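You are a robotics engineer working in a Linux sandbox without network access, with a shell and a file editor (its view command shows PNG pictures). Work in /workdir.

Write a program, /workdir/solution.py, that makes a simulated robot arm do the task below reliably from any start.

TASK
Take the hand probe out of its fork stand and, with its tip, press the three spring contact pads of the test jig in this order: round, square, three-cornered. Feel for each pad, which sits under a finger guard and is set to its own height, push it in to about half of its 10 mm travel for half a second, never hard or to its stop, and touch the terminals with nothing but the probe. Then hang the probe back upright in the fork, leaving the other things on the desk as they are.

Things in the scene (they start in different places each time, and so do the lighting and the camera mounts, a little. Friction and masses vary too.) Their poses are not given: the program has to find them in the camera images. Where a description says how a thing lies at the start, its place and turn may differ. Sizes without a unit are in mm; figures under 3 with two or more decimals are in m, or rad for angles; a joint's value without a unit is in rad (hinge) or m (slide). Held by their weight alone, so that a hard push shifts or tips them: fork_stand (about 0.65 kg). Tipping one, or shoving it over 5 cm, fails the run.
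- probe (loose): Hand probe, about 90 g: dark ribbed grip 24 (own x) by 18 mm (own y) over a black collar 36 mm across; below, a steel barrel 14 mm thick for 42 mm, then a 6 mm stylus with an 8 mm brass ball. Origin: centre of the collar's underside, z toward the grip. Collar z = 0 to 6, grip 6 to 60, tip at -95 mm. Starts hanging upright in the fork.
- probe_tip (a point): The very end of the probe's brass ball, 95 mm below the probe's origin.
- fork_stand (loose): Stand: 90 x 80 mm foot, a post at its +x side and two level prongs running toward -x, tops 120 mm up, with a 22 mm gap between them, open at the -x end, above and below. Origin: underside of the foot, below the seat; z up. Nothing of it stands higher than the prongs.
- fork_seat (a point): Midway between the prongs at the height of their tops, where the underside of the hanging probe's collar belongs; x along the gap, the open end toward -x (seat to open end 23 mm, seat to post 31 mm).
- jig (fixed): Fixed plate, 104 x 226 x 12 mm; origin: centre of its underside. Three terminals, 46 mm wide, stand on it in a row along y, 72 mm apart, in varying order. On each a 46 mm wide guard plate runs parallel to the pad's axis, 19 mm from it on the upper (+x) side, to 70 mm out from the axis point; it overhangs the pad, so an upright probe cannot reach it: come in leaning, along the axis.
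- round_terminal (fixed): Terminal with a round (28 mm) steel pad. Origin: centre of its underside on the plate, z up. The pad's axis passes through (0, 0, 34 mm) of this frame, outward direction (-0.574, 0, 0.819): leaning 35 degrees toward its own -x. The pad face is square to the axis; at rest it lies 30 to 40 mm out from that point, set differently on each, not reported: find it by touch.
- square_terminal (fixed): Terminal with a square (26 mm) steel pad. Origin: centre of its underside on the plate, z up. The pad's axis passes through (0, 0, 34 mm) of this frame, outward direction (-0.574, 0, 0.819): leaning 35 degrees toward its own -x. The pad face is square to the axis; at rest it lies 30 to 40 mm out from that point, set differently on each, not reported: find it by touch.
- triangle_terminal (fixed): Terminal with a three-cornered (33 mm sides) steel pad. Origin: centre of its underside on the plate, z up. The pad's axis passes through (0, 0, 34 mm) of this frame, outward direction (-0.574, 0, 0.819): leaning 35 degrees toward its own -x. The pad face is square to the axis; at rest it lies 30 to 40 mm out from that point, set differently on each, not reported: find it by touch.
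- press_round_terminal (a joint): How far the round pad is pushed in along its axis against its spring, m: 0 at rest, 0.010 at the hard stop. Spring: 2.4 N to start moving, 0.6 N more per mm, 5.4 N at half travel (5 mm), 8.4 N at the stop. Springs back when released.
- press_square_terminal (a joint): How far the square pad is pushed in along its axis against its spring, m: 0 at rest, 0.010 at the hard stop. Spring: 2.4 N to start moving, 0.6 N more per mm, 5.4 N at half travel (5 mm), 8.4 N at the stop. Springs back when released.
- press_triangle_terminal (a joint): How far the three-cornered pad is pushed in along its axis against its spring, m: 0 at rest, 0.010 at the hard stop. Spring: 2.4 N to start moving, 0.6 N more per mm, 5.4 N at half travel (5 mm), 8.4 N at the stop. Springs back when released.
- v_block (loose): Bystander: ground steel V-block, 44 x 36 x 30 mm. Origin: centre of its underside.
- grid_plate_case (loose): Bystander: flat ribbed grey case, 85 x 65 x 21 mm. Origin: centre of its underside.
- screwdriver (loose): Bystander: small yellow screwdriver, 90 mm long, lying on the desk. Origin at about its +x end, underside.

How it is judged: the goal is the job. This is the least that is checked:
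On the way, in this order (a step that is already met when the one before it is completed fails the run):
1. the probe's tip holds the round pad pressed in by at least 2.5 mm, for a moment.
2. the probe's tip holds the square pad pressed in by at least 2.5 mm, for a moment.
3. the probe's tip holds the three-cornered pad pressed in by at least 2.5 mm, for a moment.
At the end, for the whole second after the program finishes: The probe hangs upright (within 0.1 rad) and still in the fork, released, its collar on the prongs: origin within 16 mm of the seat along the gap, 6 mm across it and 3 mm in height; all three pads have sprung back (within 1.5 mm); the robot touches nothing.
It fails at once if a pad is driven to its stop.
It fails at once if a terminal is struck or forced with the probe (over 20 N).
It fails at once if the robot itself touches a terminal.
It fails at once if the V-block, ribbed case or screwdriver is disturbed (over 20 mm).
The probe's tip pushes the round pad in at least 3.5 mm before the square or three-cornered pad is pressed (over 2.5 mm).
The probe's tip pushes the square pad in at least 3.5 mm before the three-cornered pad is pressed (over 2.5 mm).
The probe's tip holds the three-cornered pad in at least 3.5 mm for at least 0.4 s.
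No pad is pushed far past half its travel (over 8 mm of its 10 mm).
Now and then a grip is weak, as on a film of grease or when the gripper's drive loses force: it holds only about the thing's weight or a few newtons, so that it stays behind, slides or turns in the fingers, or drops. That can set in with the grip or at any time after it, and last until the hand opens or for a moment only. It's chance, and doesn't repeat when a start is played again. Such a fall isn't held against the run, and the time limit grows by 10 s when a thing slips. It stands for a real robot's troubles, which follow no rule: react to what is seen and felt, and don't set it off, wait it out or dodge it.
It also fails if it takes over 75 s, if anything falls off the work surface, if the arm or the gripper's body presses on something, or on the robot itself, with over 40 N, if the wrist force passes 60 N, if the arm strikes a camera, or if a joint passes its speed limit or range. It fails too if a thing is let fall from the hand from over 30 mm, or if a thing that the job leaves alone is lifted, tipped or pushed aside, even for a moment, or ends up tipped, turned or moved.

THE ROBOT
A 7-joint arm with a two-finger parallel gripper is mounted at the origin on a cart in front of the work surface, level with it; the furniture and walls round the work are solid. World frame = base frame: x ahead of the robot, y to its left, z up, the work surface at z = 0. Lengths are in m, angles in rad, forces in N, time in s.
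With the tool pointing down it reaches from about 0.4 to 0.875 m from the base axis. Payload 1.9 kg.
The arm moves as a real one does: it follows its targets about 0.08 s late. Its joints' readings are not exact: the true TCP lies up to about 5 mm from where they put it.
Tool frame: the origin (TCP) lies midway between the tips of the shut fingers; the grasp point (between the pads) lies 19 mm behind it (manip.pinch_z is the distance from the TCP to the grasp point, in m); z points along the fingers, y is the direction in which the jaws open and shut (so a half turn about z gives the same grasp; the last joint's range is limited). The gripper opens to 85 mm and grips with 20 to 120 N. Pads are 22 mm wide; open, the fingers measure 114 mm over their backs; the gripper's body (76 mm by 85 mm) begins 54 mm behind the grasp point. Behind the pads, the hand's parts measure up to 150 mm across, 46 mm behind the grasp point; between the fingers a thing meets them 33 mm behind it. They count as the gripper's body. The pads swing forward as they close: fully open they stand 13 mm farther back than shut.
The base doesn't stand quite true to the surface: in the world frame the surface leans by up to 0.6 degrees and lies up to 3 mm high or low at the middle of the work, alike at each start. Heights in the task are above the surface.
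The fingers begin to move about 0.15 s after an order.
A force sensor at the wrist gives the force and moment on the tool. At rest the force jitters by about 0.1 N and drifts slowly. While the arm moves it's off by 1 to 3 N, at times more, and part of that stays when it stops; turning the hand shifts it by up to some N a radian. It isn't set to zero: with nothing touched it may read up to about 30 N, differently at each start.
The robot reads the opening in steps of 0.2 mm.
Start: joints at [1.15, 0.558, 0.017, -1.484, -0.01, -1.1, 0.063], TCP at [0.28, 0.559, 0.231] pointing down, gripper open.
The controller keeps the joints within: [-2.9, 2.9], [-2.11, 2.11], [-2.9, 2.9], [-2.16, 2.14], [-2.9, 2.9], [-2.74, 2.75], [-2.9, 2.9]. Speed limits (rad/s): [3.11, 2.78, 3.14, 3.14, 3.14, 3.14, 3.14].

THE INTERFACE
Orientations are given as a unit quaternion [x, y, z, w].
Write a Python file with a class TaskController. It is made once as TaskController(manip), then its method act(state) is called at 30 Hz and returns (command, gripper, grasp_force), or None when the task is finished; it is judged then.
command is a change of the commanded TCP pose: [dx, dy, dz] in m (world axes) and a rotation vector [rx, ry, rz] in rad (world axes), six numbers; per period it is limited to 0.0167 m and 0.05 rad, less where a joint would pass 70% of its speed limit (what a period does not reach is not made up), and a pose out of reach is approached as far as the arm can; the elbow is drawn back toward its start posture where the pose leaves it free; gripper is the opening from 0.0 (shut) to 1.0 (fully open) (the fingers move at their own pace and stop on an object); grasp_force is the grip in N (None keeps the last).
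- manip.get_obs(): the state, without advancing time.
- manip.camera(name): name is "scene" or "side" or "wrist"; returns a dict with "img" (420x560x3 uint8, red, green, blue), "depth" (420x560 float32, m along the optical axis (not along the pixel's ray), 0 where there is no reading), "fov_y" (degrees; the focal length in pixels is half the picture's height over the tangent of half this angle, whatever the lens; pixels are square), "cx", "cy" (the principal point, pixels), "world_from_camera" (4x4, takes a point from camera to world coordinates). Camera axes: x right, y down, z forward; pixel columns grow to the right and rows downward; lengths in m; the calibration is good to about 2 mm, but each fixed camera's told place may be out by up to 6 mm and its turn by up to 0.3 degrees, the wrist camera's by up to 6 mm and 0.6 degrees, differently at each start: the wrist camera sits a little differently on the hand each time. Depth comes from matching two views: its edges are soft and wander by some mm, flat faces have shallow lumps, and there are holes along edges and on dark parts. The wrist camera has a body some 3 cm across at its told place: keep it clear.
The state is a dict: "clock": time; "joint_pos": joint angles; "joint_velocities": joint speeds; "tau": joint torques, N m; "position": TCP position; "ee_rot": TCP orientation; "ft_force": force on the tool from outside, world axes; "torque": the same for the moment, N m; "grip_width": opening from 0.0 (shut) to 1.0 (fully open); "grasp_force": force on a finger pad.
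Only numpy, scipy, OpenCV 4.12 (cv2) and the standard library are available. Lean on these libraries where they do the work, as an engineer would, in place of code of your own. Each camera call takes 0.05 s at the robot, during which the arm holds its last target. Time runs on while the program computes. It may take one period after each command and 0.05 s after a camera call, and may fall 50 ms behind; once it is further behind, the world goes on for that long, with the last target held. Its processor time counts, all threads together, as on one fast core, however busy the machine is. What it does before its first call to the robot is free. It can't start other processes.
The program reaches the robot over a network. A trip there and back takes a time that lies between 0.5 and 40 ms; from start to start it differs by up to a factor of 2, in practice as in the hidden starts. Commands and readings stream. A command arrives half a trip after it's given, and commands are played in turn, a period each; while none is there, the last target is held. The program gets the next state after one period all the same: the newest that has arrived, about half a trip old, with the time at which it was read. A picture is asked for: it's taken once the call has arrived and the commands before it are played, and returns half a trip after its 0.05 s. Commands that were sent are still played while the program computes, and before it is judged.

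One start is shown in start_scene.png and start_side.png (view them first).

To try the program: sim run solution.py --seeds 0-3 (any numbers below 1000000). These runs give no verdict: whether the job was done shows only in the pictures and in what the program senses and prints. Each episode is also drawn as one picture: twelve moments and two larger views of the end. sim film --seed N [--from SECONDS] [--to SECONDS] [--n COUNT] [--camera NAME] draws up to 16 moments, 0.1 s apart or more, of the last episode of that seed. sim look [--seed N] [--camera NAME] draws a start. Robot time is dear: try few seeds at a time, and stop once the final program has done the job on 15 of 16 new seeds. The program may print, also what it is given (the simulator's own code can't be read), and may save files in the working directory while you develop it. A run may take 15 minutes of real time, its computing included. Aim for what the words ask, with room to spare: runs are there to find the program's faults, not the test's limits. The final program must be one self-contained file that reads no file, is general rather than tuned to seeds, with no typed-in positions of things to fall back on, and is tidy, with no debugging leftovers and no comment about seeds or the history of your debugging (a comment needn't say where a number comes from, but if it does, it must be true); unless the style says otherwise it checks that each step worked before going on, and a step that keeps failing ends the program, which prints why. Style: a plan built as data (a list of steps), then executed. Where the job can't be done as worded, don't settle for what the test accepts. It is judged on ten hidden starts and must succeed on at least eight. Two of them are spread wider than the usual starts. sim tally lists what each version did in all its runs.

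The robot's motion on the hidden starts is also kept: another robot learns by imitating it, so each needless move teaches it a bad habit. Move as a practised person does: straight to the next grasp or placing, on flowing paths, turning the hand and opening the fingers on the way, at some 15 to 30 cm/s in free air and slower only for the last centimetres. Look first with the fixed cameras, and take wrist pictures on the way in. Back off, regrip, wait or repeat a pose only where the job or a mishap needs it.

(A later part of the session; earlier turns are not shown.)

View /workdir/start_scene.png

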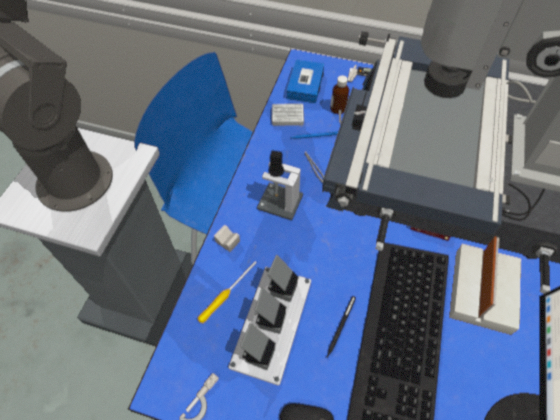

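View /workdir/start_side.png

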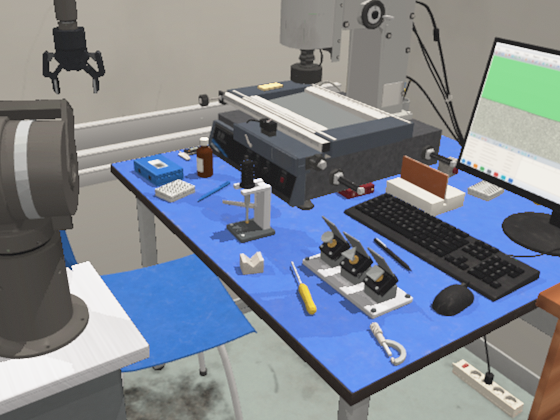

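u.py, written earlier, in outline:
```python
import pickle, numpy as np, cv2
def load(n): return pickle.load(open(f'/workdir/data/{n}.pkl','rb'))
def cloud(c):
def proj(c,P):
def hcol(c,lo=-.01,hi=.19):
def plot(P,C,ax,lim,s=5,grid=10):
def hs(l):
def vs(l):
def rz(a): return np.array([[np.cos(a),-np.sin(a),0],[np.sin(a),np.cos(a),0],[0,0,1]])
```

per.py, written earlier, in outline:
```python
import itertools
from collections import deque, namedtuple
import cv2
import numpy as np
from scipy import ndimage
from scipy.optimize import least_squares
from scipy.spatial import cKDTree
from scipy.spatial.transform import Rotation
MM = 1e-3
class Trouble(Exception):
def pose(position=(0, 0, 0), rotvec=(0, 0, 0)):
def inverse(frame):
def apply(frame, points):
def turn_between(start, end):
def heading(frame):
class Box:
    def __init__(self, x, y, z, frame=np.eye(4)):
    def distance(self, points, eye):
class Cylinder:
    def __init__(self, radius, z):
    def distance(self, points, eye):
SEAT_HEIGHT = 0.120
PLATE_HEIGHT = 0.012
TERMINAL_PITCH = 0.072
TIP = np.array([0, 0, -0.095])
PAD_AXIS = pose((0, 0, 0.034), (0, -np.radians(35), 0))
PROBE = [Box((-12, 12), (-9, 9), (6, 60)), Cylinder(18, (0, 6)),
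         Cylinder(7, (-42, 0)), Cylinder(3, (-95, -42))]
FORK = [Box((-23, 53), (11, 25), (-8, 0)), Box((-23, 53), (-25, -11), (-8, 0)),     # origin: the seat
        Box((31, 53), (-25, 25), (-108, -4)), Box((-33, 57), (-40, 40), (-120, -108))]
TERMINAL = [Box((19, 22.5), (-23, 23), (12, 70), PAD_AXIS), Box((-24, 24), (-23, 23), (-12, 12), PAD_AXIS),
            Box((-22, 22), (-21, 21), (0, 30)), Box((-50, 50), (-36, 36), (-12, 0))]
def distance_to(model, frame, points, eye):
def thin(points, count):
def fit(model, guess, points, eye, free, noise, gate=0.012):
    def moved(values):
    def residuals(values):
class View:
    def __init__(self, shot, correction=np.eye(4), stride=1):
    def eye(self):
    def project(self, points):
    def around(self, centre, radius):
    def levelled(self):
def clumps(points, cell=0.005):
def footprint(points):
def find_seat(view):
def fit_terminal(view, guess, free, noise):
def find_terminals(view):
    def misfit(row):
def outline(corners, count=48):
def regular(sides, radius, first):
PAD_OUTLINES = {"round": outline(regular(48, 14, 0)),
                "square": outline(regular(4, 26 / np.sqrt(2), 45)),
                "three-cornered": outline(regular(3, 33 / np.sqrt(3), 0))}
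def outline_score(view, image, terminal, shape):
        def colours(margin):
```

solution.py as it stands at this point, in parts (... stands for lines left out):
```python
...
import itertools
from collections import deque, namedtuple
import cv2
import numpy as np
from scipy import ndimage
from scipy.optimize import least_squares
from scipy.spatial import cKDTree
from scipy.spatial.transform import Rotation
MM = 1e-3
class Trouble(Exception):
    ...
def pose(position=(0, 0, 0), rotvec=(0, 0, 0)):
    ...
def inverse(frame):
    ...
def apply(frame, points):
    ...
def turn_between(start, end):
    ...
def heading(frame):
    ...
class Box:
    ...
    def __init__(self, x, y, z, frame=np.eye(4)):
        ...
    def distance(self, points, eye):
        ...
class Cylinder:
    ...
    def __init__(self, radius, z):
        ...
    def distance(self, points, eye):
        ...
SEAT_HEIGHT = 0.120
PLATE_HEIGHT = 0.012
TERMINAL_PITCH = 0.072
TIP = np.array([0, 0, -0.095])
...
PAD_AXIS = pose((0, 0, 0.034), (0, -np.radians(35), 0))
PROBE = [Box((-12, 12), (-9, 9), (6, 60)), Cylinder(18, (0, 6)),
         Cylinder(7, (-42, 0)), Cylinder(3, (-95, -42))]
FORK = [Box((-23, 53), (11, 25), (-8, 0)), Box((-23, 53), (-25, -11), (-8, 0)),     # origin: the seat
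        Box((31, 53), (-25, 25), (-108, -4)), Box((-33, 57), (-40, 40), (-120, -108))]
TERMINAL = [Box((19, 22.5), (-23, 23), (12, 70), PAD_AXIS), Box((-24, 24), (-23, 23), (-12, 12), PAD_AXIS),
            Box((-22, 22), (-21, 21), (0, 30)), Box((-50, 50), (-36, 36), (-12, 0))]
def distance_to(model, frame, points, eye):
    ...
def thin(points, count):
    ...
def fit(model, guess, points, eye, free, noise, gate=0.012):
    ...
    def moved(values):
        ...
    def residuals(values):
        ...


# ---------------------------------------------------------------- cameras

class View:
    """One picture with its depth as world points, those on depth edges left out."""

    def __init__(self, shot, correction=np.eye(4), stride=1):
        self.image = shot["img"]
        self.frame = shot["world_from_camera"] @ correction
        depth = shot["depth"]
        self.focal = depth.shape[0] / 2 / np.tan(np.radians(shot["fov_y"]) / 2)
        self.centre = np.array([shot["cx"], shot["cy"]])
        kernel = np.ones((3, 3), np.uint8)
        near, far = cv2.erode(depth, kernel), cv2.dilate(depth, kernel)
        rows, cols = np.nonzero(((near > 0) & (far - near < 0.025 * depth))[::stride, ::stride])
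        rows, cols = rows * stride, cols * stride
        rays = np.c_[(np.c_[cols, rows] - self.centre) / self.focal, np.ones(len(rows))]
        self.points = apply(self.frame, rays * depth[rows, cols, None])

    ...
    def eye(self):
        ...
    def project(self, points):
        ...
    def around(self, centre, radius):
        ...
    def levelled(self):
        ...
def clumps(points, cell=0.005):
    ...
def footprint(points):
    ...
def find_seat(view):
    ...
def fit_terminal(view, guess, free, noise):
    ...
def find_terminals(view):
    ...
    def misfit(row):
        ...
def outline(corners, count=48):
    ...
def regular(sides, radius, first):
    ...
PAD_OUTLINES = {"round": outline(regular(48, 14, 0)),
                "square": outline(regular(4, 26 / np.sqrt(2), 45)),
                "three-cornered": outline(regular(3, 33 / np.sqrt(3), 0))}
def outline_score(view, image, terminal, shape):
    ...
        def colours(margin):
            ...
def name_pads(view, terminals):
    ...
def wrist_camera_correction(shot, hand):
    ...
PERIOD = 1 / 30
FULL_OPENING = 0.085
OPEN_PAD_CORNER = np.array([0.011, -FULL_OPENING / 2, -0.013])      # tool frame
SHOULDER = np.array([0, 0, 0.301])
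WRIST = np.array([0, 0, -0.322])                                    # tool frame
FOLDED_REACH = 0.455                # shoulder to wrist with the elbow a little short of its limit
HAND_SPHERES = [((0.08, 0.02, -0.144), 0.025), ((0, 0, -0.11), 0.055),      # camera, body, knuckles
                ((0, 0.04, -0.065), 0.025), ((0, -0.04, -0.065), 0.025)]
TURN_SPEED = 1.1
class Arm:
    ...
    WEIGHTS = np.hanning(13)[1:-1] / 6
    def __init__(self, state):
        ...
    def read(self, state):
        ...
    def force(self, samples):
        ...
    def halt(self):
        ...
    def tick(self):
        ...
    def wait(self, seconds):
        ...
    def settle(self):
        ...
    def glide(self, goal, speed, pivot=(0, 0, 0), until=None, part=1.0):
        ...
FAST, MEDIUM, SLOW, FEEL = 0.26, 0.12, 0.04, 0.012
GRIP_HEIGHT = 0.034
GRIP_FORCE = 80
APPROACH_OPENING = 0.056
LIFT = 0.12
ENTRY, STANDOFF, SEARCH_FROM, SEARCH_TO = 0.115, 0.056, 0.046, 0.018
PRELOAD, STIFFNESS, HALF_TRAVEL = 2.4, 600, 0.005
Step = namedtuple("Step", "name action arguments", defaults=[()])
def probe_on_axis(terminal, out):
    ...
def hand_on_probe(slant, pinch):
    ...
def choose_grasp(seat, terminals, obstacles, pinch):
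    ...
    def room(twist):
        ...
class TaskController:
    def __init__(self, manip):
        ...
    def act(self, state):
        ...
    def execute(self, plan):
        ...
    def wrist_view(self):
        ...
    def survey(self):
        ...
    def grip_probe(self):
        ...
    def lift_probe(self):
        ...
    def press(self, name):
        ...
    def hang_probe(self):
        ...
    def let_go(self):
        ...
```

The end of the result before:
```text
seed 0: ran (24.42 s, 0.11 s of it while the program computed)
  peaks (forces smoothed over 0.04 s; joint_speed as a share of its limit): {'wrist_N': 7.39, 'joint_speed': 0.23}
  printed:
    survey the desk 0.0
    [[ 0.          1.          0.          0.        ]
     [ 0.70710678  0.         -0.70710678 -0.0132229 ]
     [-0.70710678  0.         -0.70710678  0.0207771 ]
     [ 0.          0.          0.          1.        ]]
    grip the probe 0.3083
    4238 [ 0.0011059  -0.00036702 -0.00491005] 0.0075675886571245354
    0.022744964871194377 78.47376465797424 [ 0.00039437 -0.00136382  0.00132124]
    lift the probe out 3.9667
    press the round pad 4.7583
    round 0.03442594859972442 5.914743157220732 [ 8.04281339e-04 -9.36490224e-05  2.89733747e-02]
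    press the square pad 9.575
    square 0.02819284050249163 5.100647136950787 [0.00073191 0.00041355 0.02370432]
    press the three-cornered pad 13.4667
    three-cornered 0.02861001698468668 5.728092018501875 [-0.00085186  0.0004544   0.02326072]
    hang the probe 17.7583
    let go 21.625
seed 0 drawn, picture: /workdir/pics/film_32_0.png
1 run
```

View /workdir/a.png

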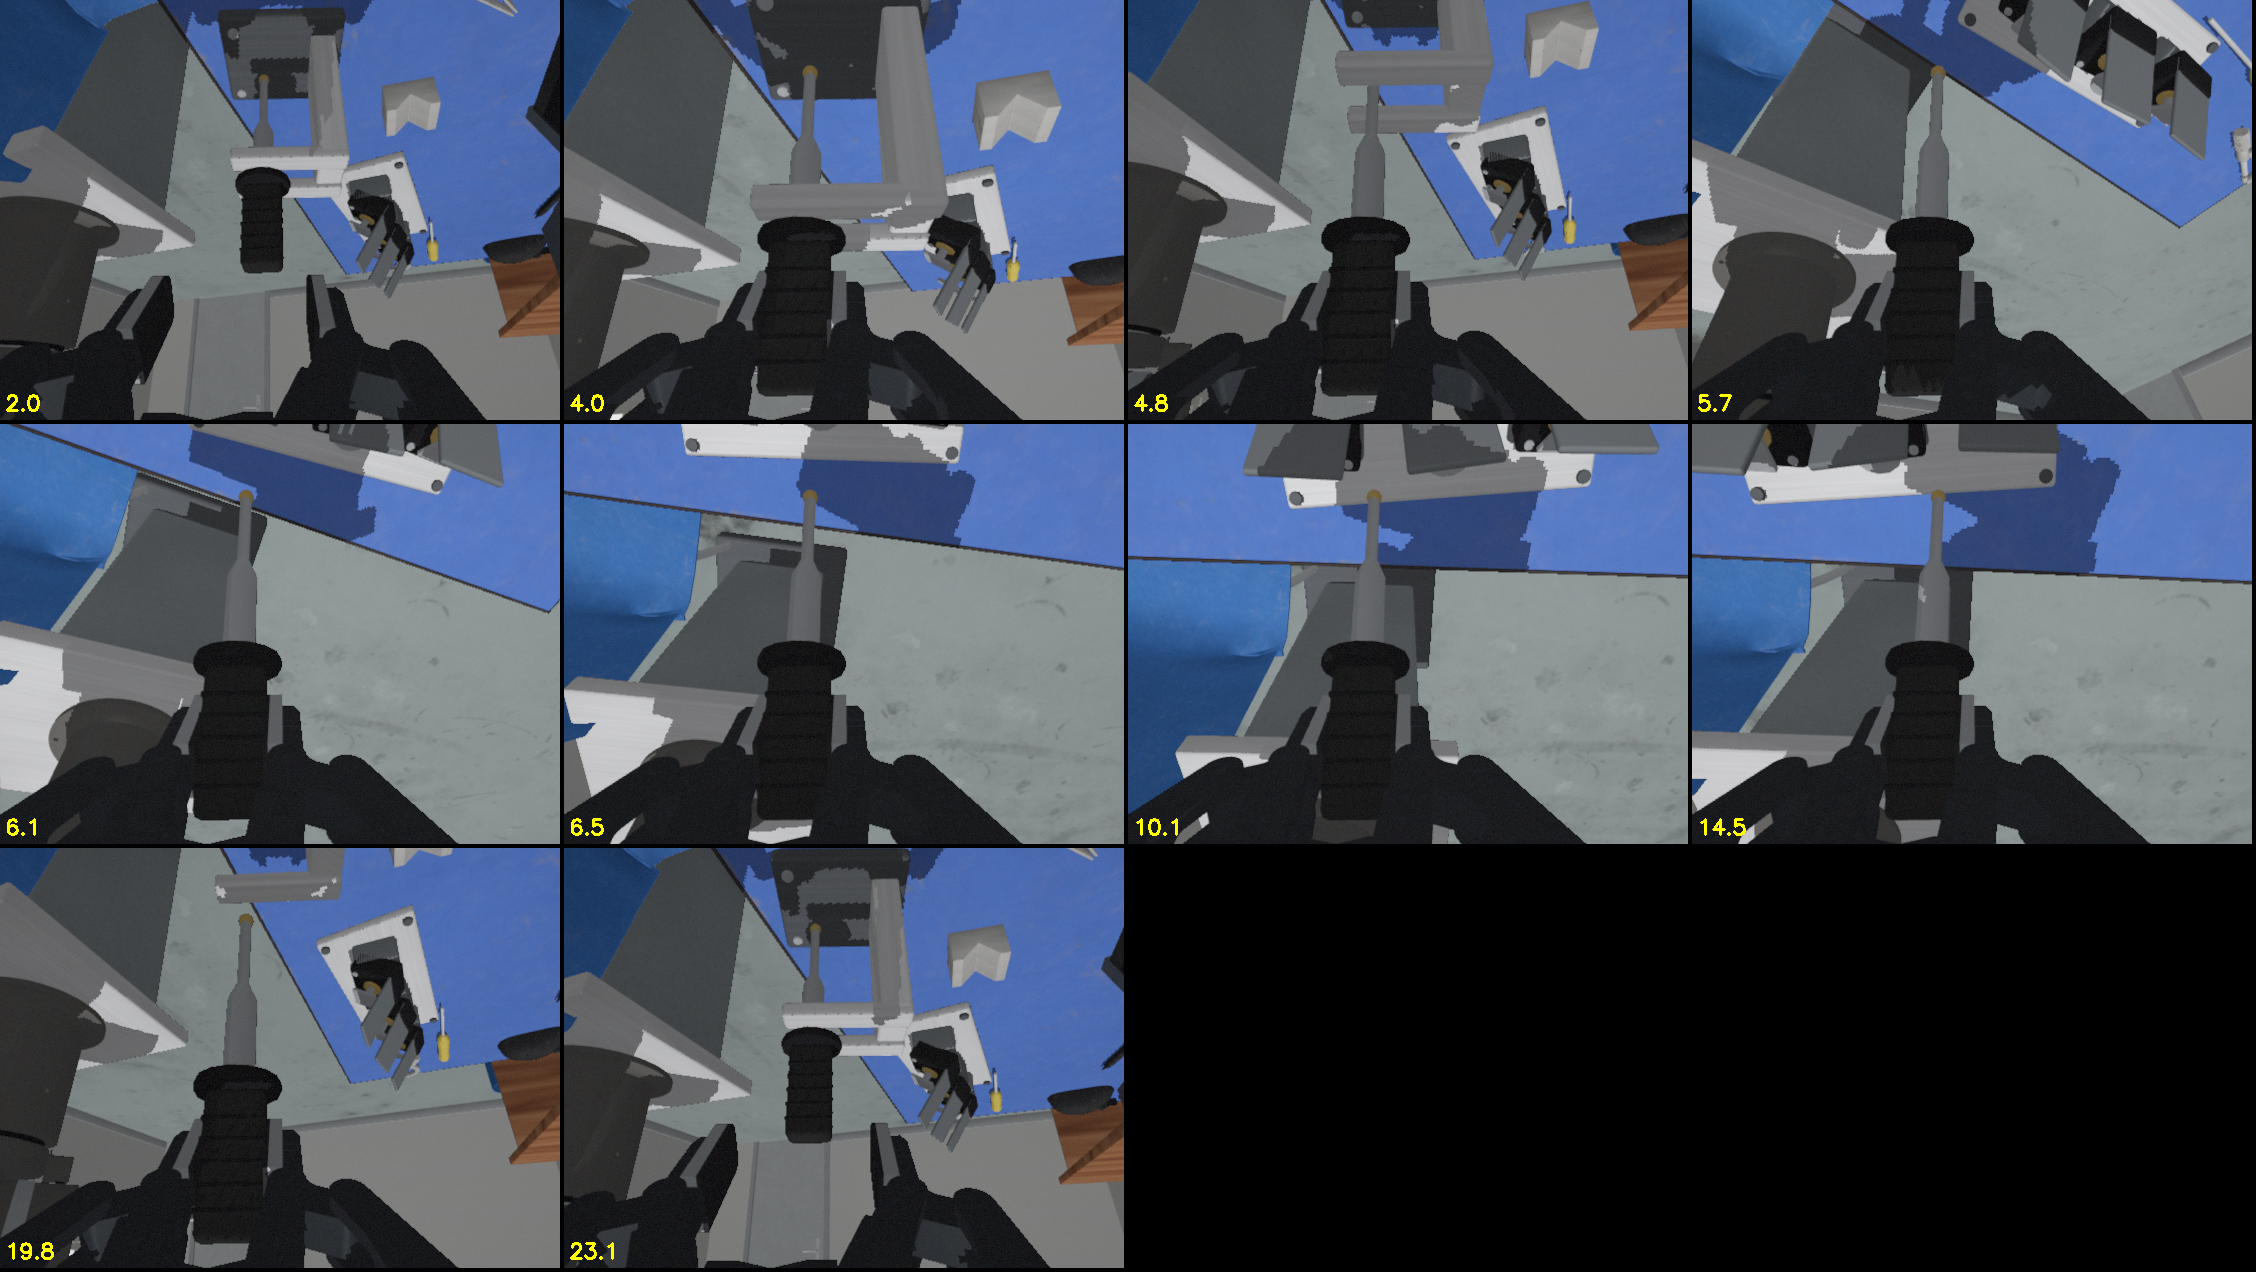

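```bash
cd /workdir; cat >> u.py <<'E'
def chart(t,ys,lo,hi,W=1900,H=260,step=1,title=''):
    im=np.full((H,W,3),255,'u1');X=lambda a:((np.asarray(a)-t[0])/(t[-1]-t[0])*(W-1)).astype(int);Y=lambda a:((hi-np.clip(a,lo,hi))/(hi-lo)*(H-1)).astype(int)
    for g in np.arange(np.ceil(lo/step)*step,hi,step): cv2.line(im,(0,int(Y(g))),(W,int(Y(g))),(220,220,220));cv2.putText(im,'%g'%round(g,3),(0,int(Y(g))),0,.35,(0,0,0))
    for g in np.arange(np.ceil(t[0]),t[-1]): cv2.line(im,(int(X(g)),0),(int(X(g)),H),(220,220,220));cv2.putText(im,'%g'%g,(int(X(g)),H-2),0,.4,(0,0,0))
    for y,c in zip(ys,[(0,0,255),(0,160,0),(255,0,0),(0,0,0),(200,0,200)]): cv2.polylines(im,[np.c_[X(t),Y(np.asarray(y))].astype('i4')],False,c,1,cv2.LINE_AA)
    cv2.putText(im,title,(40,14),0,.5,(0,0,0));return im
E
cat > tr.py <<'E'
import sys
from u import *
from solution import *
d=load('run'+sys.argv[1]);L=d['log']
if len(sys.argv)>2: L=[l for l in L if float(sys.argv[2])<l['clock']<float(sys.argv[3])]
t=np.array([l['clock'] for l in L]);H=np.array([l['hand'] for l in L]);S=np.array([l['sent'] for l in L]);F=np.array([l['ft_force'] for l in L])
Ft=np.einsum('nji,nj->ni',H[:,:3,:3],F);Ft-=np.median(Ft,0);Fp=Ft@d['grasp'][:3,:3].T
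Sd=np.stack([np.interp(t-.125,t,S[:,i,3]) for i in range(3)],1)
v=np.linalg.norm(np.gradient(H[:,:3,3],t,axis=0),axis=1)
cv2.imwrite('b.png',vs([chart(t,Fp.T,-4,9,H=390,title='force probe frame'),chart(t,(H[:,:3,3]-Sd).T*1e3,-5,5,title='track err'),chart(t,[v,H[:,2,3]],0,.4,step=.1,H=200,title='speed,z'),chart(t,[[l['grip_width']*85 for l in L],[l['grasp_force'] for l in L]],0,130,step=20,H=160),chart(t,np.array([l['joint_pos'] for l in L]).T[[2,3,4,5,6]],-3,3,H=200,title='q3..7')]))
E
python3 tr.py 0; cat > t6.py <<'E'
from u import *
from solution import *
d=load('run0');ims=[]
for i in (3,4,5):
    c=d['shots'][i];v=View(c,d['correction']);Q=apply(inverse(d['seat']),v.around(d['seat'][:3,3],.15));Q=Q[(abs(Q[:,1])<.05)&(abs(Q[:,0]-.01)<.06)]
    ims.append(hs([plot(Q[Q[:,2]>-.1],(0,0,0),(0,1),((-50,70),(-50,50)),4),plot(Q,(0,0,0),(0,2),((-50,70),(-125,70)),4),plot(Q,(0,0,0),(1,2),((-50,50),(-125,70)),4)]))
cv2.imwrite('a.png',vs([ims[0],ims[2]]))
for c in d['shots'][3:]:
    v=View(c,d['correction'],2);g=c['hand']@inverse(d['grasp'])
    p,n=fit(PROBE,g,v.around(g[:3,3],.11),v.eye,[0,1,2,3,4],MM,.008)
    e=inverse(g)@p;print(round(c['clock'],1),n,e[:3,3]*1e3,(apply(e,TIP)-TIP)*1e3)
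    for k,t in d['terminals'].items():
        f,n=fit_terminal(v,t,[0,1,2,5],MM);print('      ',k,n,(f-t)[:3,3]*1e3,np.degrees(heading(f)-heading(t)).round(1))
E
python3 t6.py
```

View /workdir/b.png

View /workdir/a.png

```text
2.0 0 [ 0. -0.  0.] [ 0. -0.  0.]
       square 649 [ 2.0224  0.8842 -1.0141] 1.7
       round 264 [ 3.1072 -0.6521 -1.6996] 2.3
       three-cornered 124 [ 4.1912 -0.5273 -1.9981] 1.5
4.0 2356 [ 0.0909  0.9965 -0.7272] [-1.0915  0.6293 -0.7192]
       square 588 [ 3.6006 -0.3587 -1.1257] 4.6
       round 251 [ 4.1051 -0.6545 -1.5412] 1.7
       three-cornered 104 [ 4.1357  0.207  -1.575 ] -0.8
4.8 2485 [-0.2983  1.0127  0.95  ] [-0.4416  0.4982  0.9515]
       square 1039 [ 2.0902  1.1451 -0.8064] 0.3
       round 337 [ 3.0149  0.3371 -1.4507] 1.7
       three-cornered 136 [ 4.5958  0.1408 -1.648 ] 1.3
5.7 2526 [ 1.1457 -0.6839 -0.4331] [ 1.3432 -0.8341 -0.4328]
       square 1255 [3.5946 0.5701 0.4161] 1.2
       round 1536 [ 4.6579  2.7107 -0.5939] 2.5
       three-cornered 1166 [ 5.2408  3.834  -1.5162] -3.2
6.1 2617 [ 1.2105 -0.1377 -0.494 ] [ 2.073 -0.286 -0.49 ]
       square 408 [ -0.6082 -10.1529   0.8512] 2.0
       round 905 [5.2324 4.7938 0.7641] 1.7
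       three-cornered 1272 [5.8342 3.2662 0.3484] -3.1
6.5 2426 [ 0.5941  0.9081 -1.1304] [ 0.7369  0.5958 -1.1298]
       square 759 [-19.979  -10.5658   1.6619] -27.9
       round 716 [-0.6221  1.3194  1.1973] 2.0
       three-cornered 837 [-8.1084 -8.951   1.008 ] -30.5
10.1 2662 [-1.4629  0.948  -0.6445] [-1.8031  0.4086 -0.6424]
       square 2075 [ 5.5696 -4.6205  1.3199] 1.4
       round 1747 [5.7743 7.2018 0.9916] 2.3
       three-cornered 1551 [6.9248 3.3188 0.638 ] -2.9
14.5 2501 [ 1.3021  0.9266 -0.777 ] [ 0.1739  0.4511 -0.7691]
       square 1632 [4.527  0.9159 2.1968] 3.4
       round 1855 [ 6.5087 -0.8514  1.729 ] 2.2
       three-cornered 1540 [6.2703 6.2045 1.4433] -2.7
19.8 2608 [-0.2489  2.1585 -1.1041] [-1.5301  1.673  -1.0943]
       square 1135 [ 1.2684  1.355  -0.927 ] 1.2
       round 390 [ 2.8208  0.2161 -1.6543] 1.7
       three-cornered 185 [ 2.6473  0.8062 -1.8294] -0.8
23.1 0 [0. 0. 0.] [ 0. -0.  0.]
       square 608 [ 2.0462  0.6342 -1.245 ] 1.0
       round 277 [ 3.3511 -0.396  -1.6272] 3.1
       three-cornered 105 [ 4.2329  0.099  -1.6653] 0.5
```

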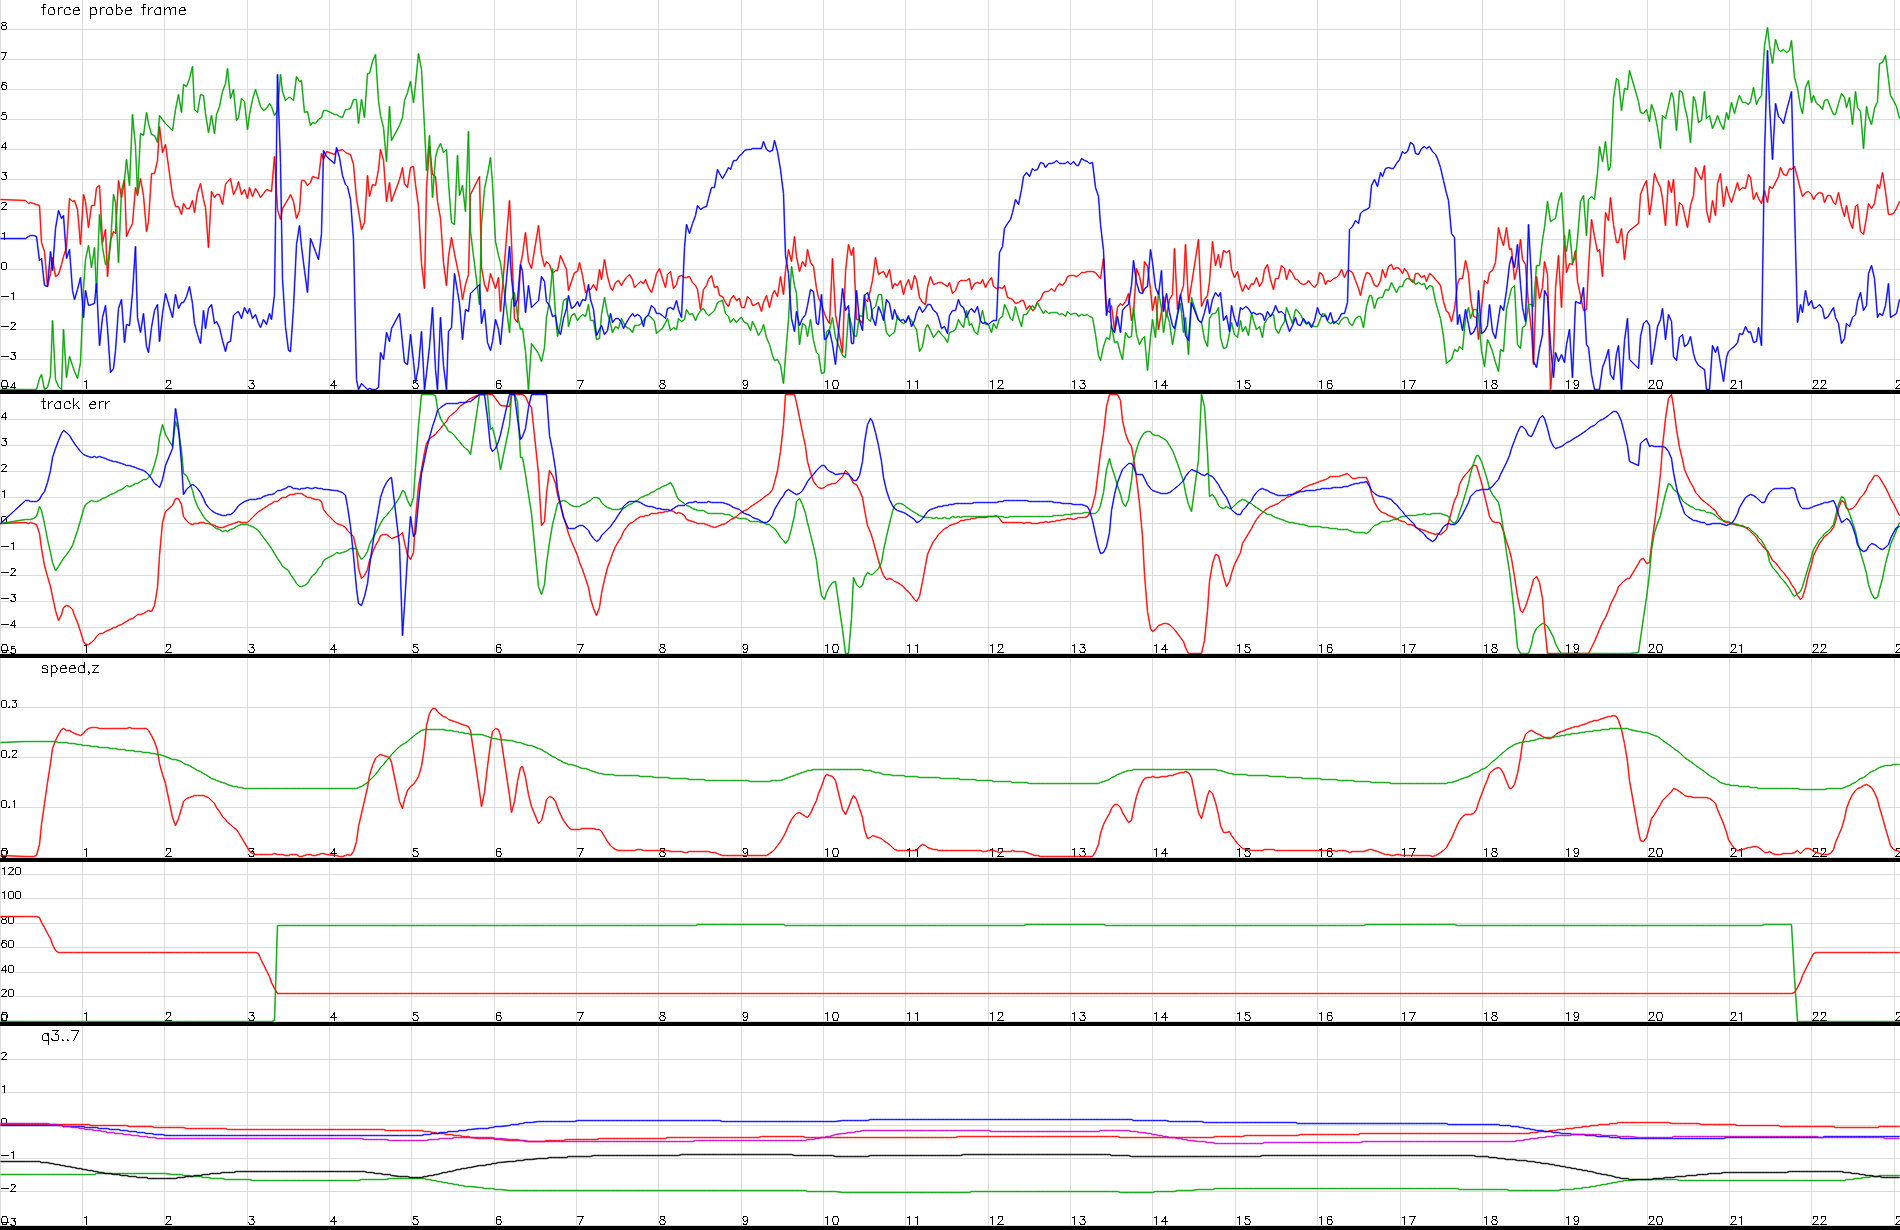

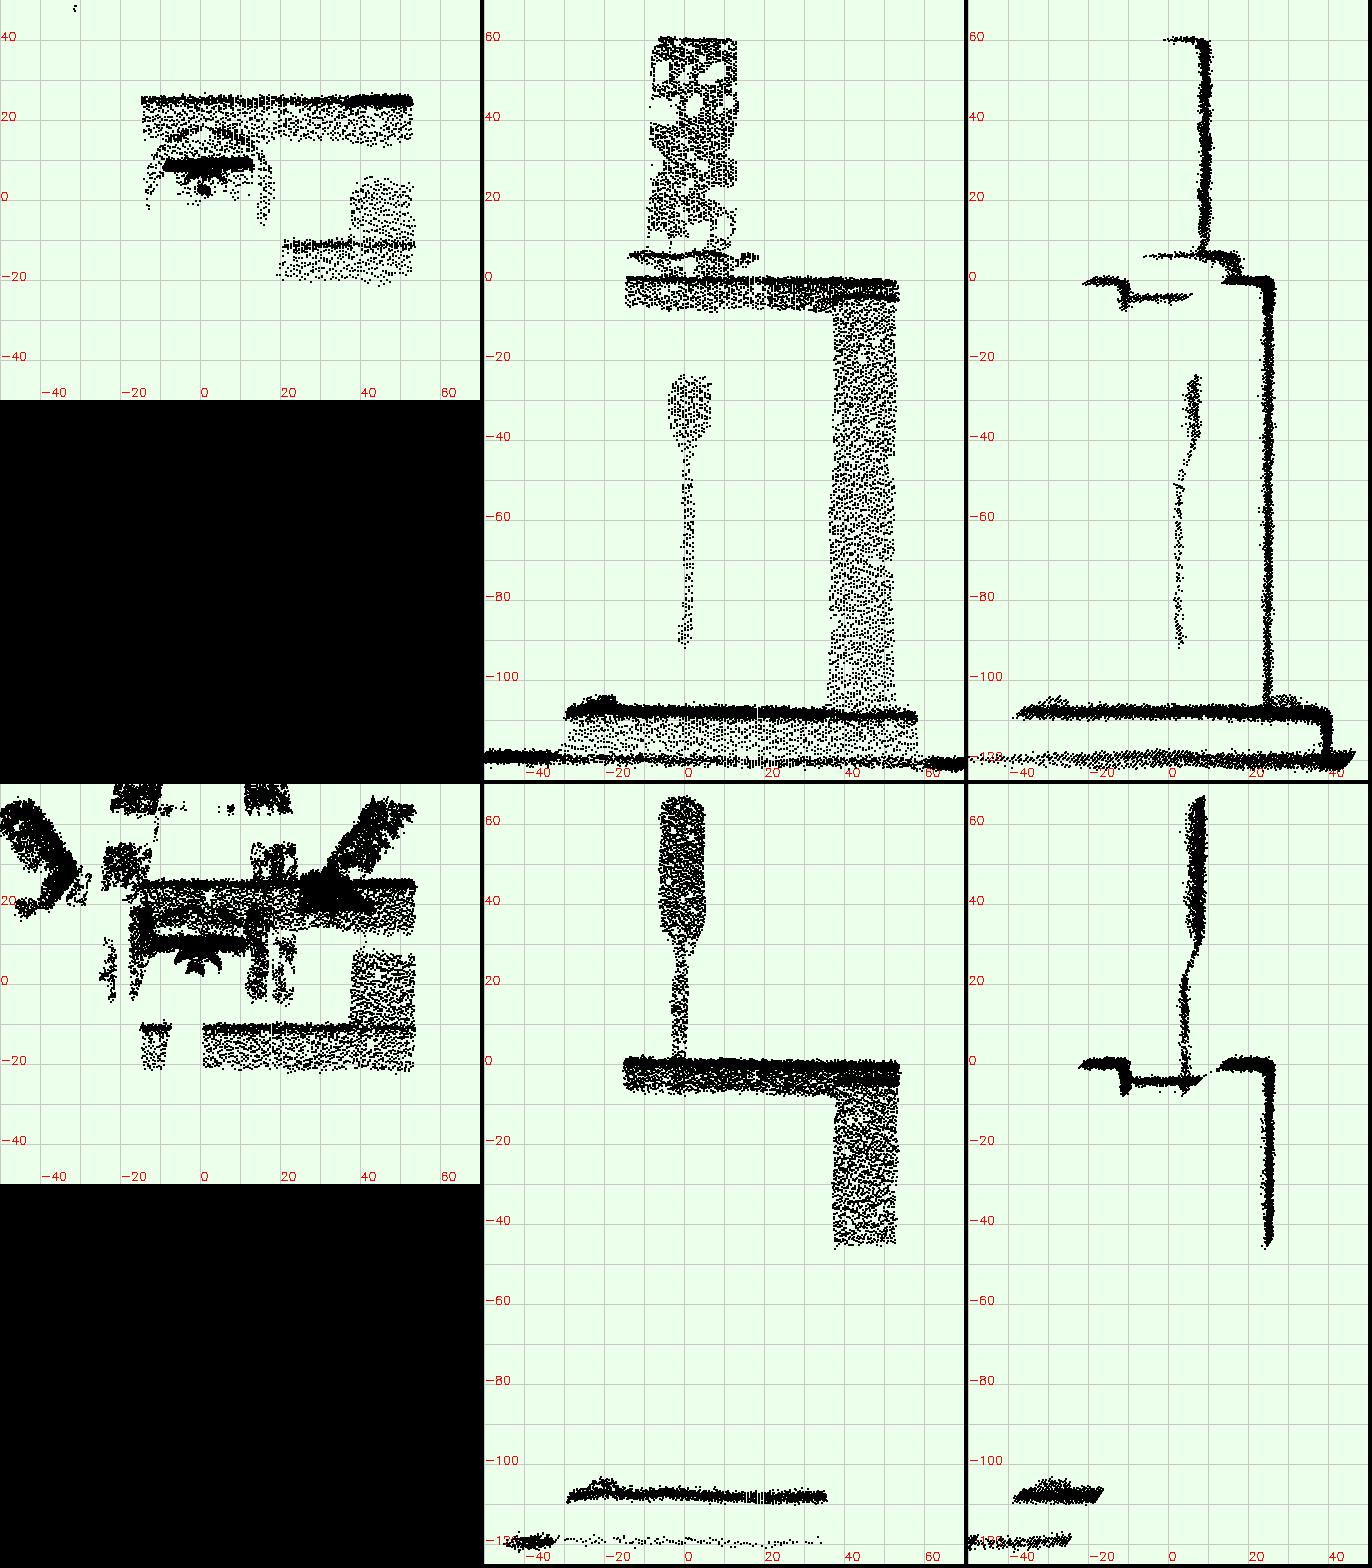

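```bash
cd /workdir; cat > t7.py <<'E'
import u,pickle
from per import *
D=[]
for n in range(30):
    d=u.load(f'cap{n}');sc=View(d['scene']).levelled();sd=View(d['side']).levelled();T=find_terminals(sc);rk,sh,s=name_pads(sd,T)
    sd.points=None;D.append((sd,[sh@t for t in T],rk[0][1]))
pickle.dump(D,open('data/lab.pkl','wb'))
E
python3 t7.py; cat > t8.py <<'E'
from per import *
import u
D=u.load('lab')
shifts=np.array(list(itertools.product(np.arange(-2.5,2.6,.5),repeat=2)))
def score(view,image,terminal,shape,m=1.5,es=25,wt=1,wd=0,ws=0,grow=0,ts=15,cw=1,th=0,wo=0):
    points,normals=PAD_OUTLINES[shape];best=-9
    tang=np.c_[-normals[:,1],normals[:,0]]
    for h in np.arange(.030,.0401,.0025):
        def col(mm,t=0):
            rim=np.c_[points+(mm+grow)*MM*normals+t*MM*tang,np.full(len(points),h)]
            px=(view.project(apply(terminal@PAD_AXIS,rim))+shifts[:,None]).astype('f4');return cv2.remap(image,px,None,cv2.INTER_LINEAR)*np.float32([1,cw,cw])
        deep,inner,outer=col(-4),col(-m),col(m);steel=np.median(deep,1,keepdims=True)
        g=np.linalg.norm(inner-outer,axis=2)
        if wo:
            gt=np.linalg.norm(col(0,m)-col(0,-m),axis=2);edge=g*g/(g*g+wo*gt*gt+es*es)
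        else: edge=np.tanh(g/es)
        tint=np.tanh(np.linalg.norm((inner-steel)[...,1:],axis=2)/cw/ts)
        dark=np.tanh((np.percentile(deep[...,0],20,axis=1,keepdims=True)-inner[...,0]).clip(0)/40) if wd else 0
        best=max(best,(edge-wt*tint-wd*dark).mean(1).max())
    return best
def ev(**k):
    M=[]
    for v,T,lab in D:
        im=cv2.cvtColor(v.image,cv2.COLOR_RGB2LAB).astype('f4');S=[{s:score(v,im,t,s,**k) for s in PAD_OUTLINES} for t in T]
        r={o:sum(s[x] for s,x in zip(S,o)) for o in itertools.permutations(PAD_OUTLINES)};t=r.pop(lab);M.append(t-max(r.values()))
    M=np.array(M);print(k,np.sort(M)[:4].round(2),np.argsort(M)[:4],M.mean().round(2),(M.mean()/M.std()).round(2),flush=True)
import sys
from multiprocessing import Pool
def f(k): ev(**k)
K=[dict(),dict(wt=0),dict(m=1),dict(m=2),dict(wd=.5),dict(grow=.7),dict(es=12),dict(es=50),dict(wo=2,es=10),dict(wo=4,es=10),dict(wo=4,es=20),dict(wo=4,es=10,m=1),dict(wo=4,es=10,m=1,wt=.3),dict(wo=4,es=10,wt=0),dict(wo=10,es=10,m=1,wt=.5),dict(wo=4,es=10,grow=.7,wt=.5),dict(wo=4,es=10,wd=.5,wt=.5),dict(wo=4,es=15,cw=2,wt=.5)]
Pool(4).map(f,K,1)
E
OMP_NUM_THREADS=1 python3 t8.py
```

```text
{} [0.07 0.12 0.14 0.18] [15 23 14 26] 0.28 2.93
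{'wt': 0} [0.09 0.09 0.09 0.11] [23  1 15 26] 0.18 3.31
{'m': 2} [0.06 0.08 0.14 0.14] [15 23 14 20] 0.25 2.59
{'m': 1} [0.07 0.18 0.19 0.2 ] [15 14 23 28] 0.28 3.55
{'grow': 0.7} [0.08 0.09 0.16 0.17] [15  4 14 26] 0.25 3.56
{'wd': 0.5} [0.12 0.15 0.17 0.21] [15 14 23 20] 0.34 3.59
{'es': 50} [0.1  0.17 0.2  0.2 ] [15 14 18 28] 0.29 3.56
{'es': 12} [0.05 0.06 0.09 0.1 ] [15 23 14  6] 0.21 2.46
{'wo': 2, 'es': 10} [0.15 0.34 0.35 0.36] [15  7 14 23] 0.46 4.59
{'wo': 4, 'es': 10, 'm': 1} [0.14 0.24 0.34 0.36] [15  7  4 27] 0.46 4.08
{'wo': 4, 'es': 10} [0.19 0.34 0.41 0.41] [15  7 24  4] 0.51 4.54
{'wo': 4, 'es': 20} [0.16 0.28 0.39 0.41] [15  7  3 26] 0.48 4.51
{'wo': 4, 'es': 10, 'm': 1, 'wt': 0.3} [0.18 0.22 0.24 0.31] [15  7  1 24] 0.43 4.68
{'wo': 4, 'es': 10, 'wt': 0} [0.2  0.22 0.23 0.28] [ 1 15  7 24] 0.42 4.56
{'wo': 10, 'es': 10, 'm': 1, 'wt': 0.5} [0.21 0.23 0.28 0.29] [15  7  1 24] 0.46 4.03
{'wo': 4, 'es': 10, 'grow': 0.7, 'wt': 0.5} [0.2  0.25 0.26 0.32] [15  4 24  5] 0.42 4.39
{'wo': 4, 'es': 15, 'cw': 2, 'wt': 0.5} [0.19 0.27 0.38 0.39] [15  7 24  1] 0.48 4.91
{'wo': 4, 'es': 10, 'wd': 0.5, 'wt': 0.5} [0.28 0.31 0.39 0.39] [15  7  4 23] 0.52 5.38
```

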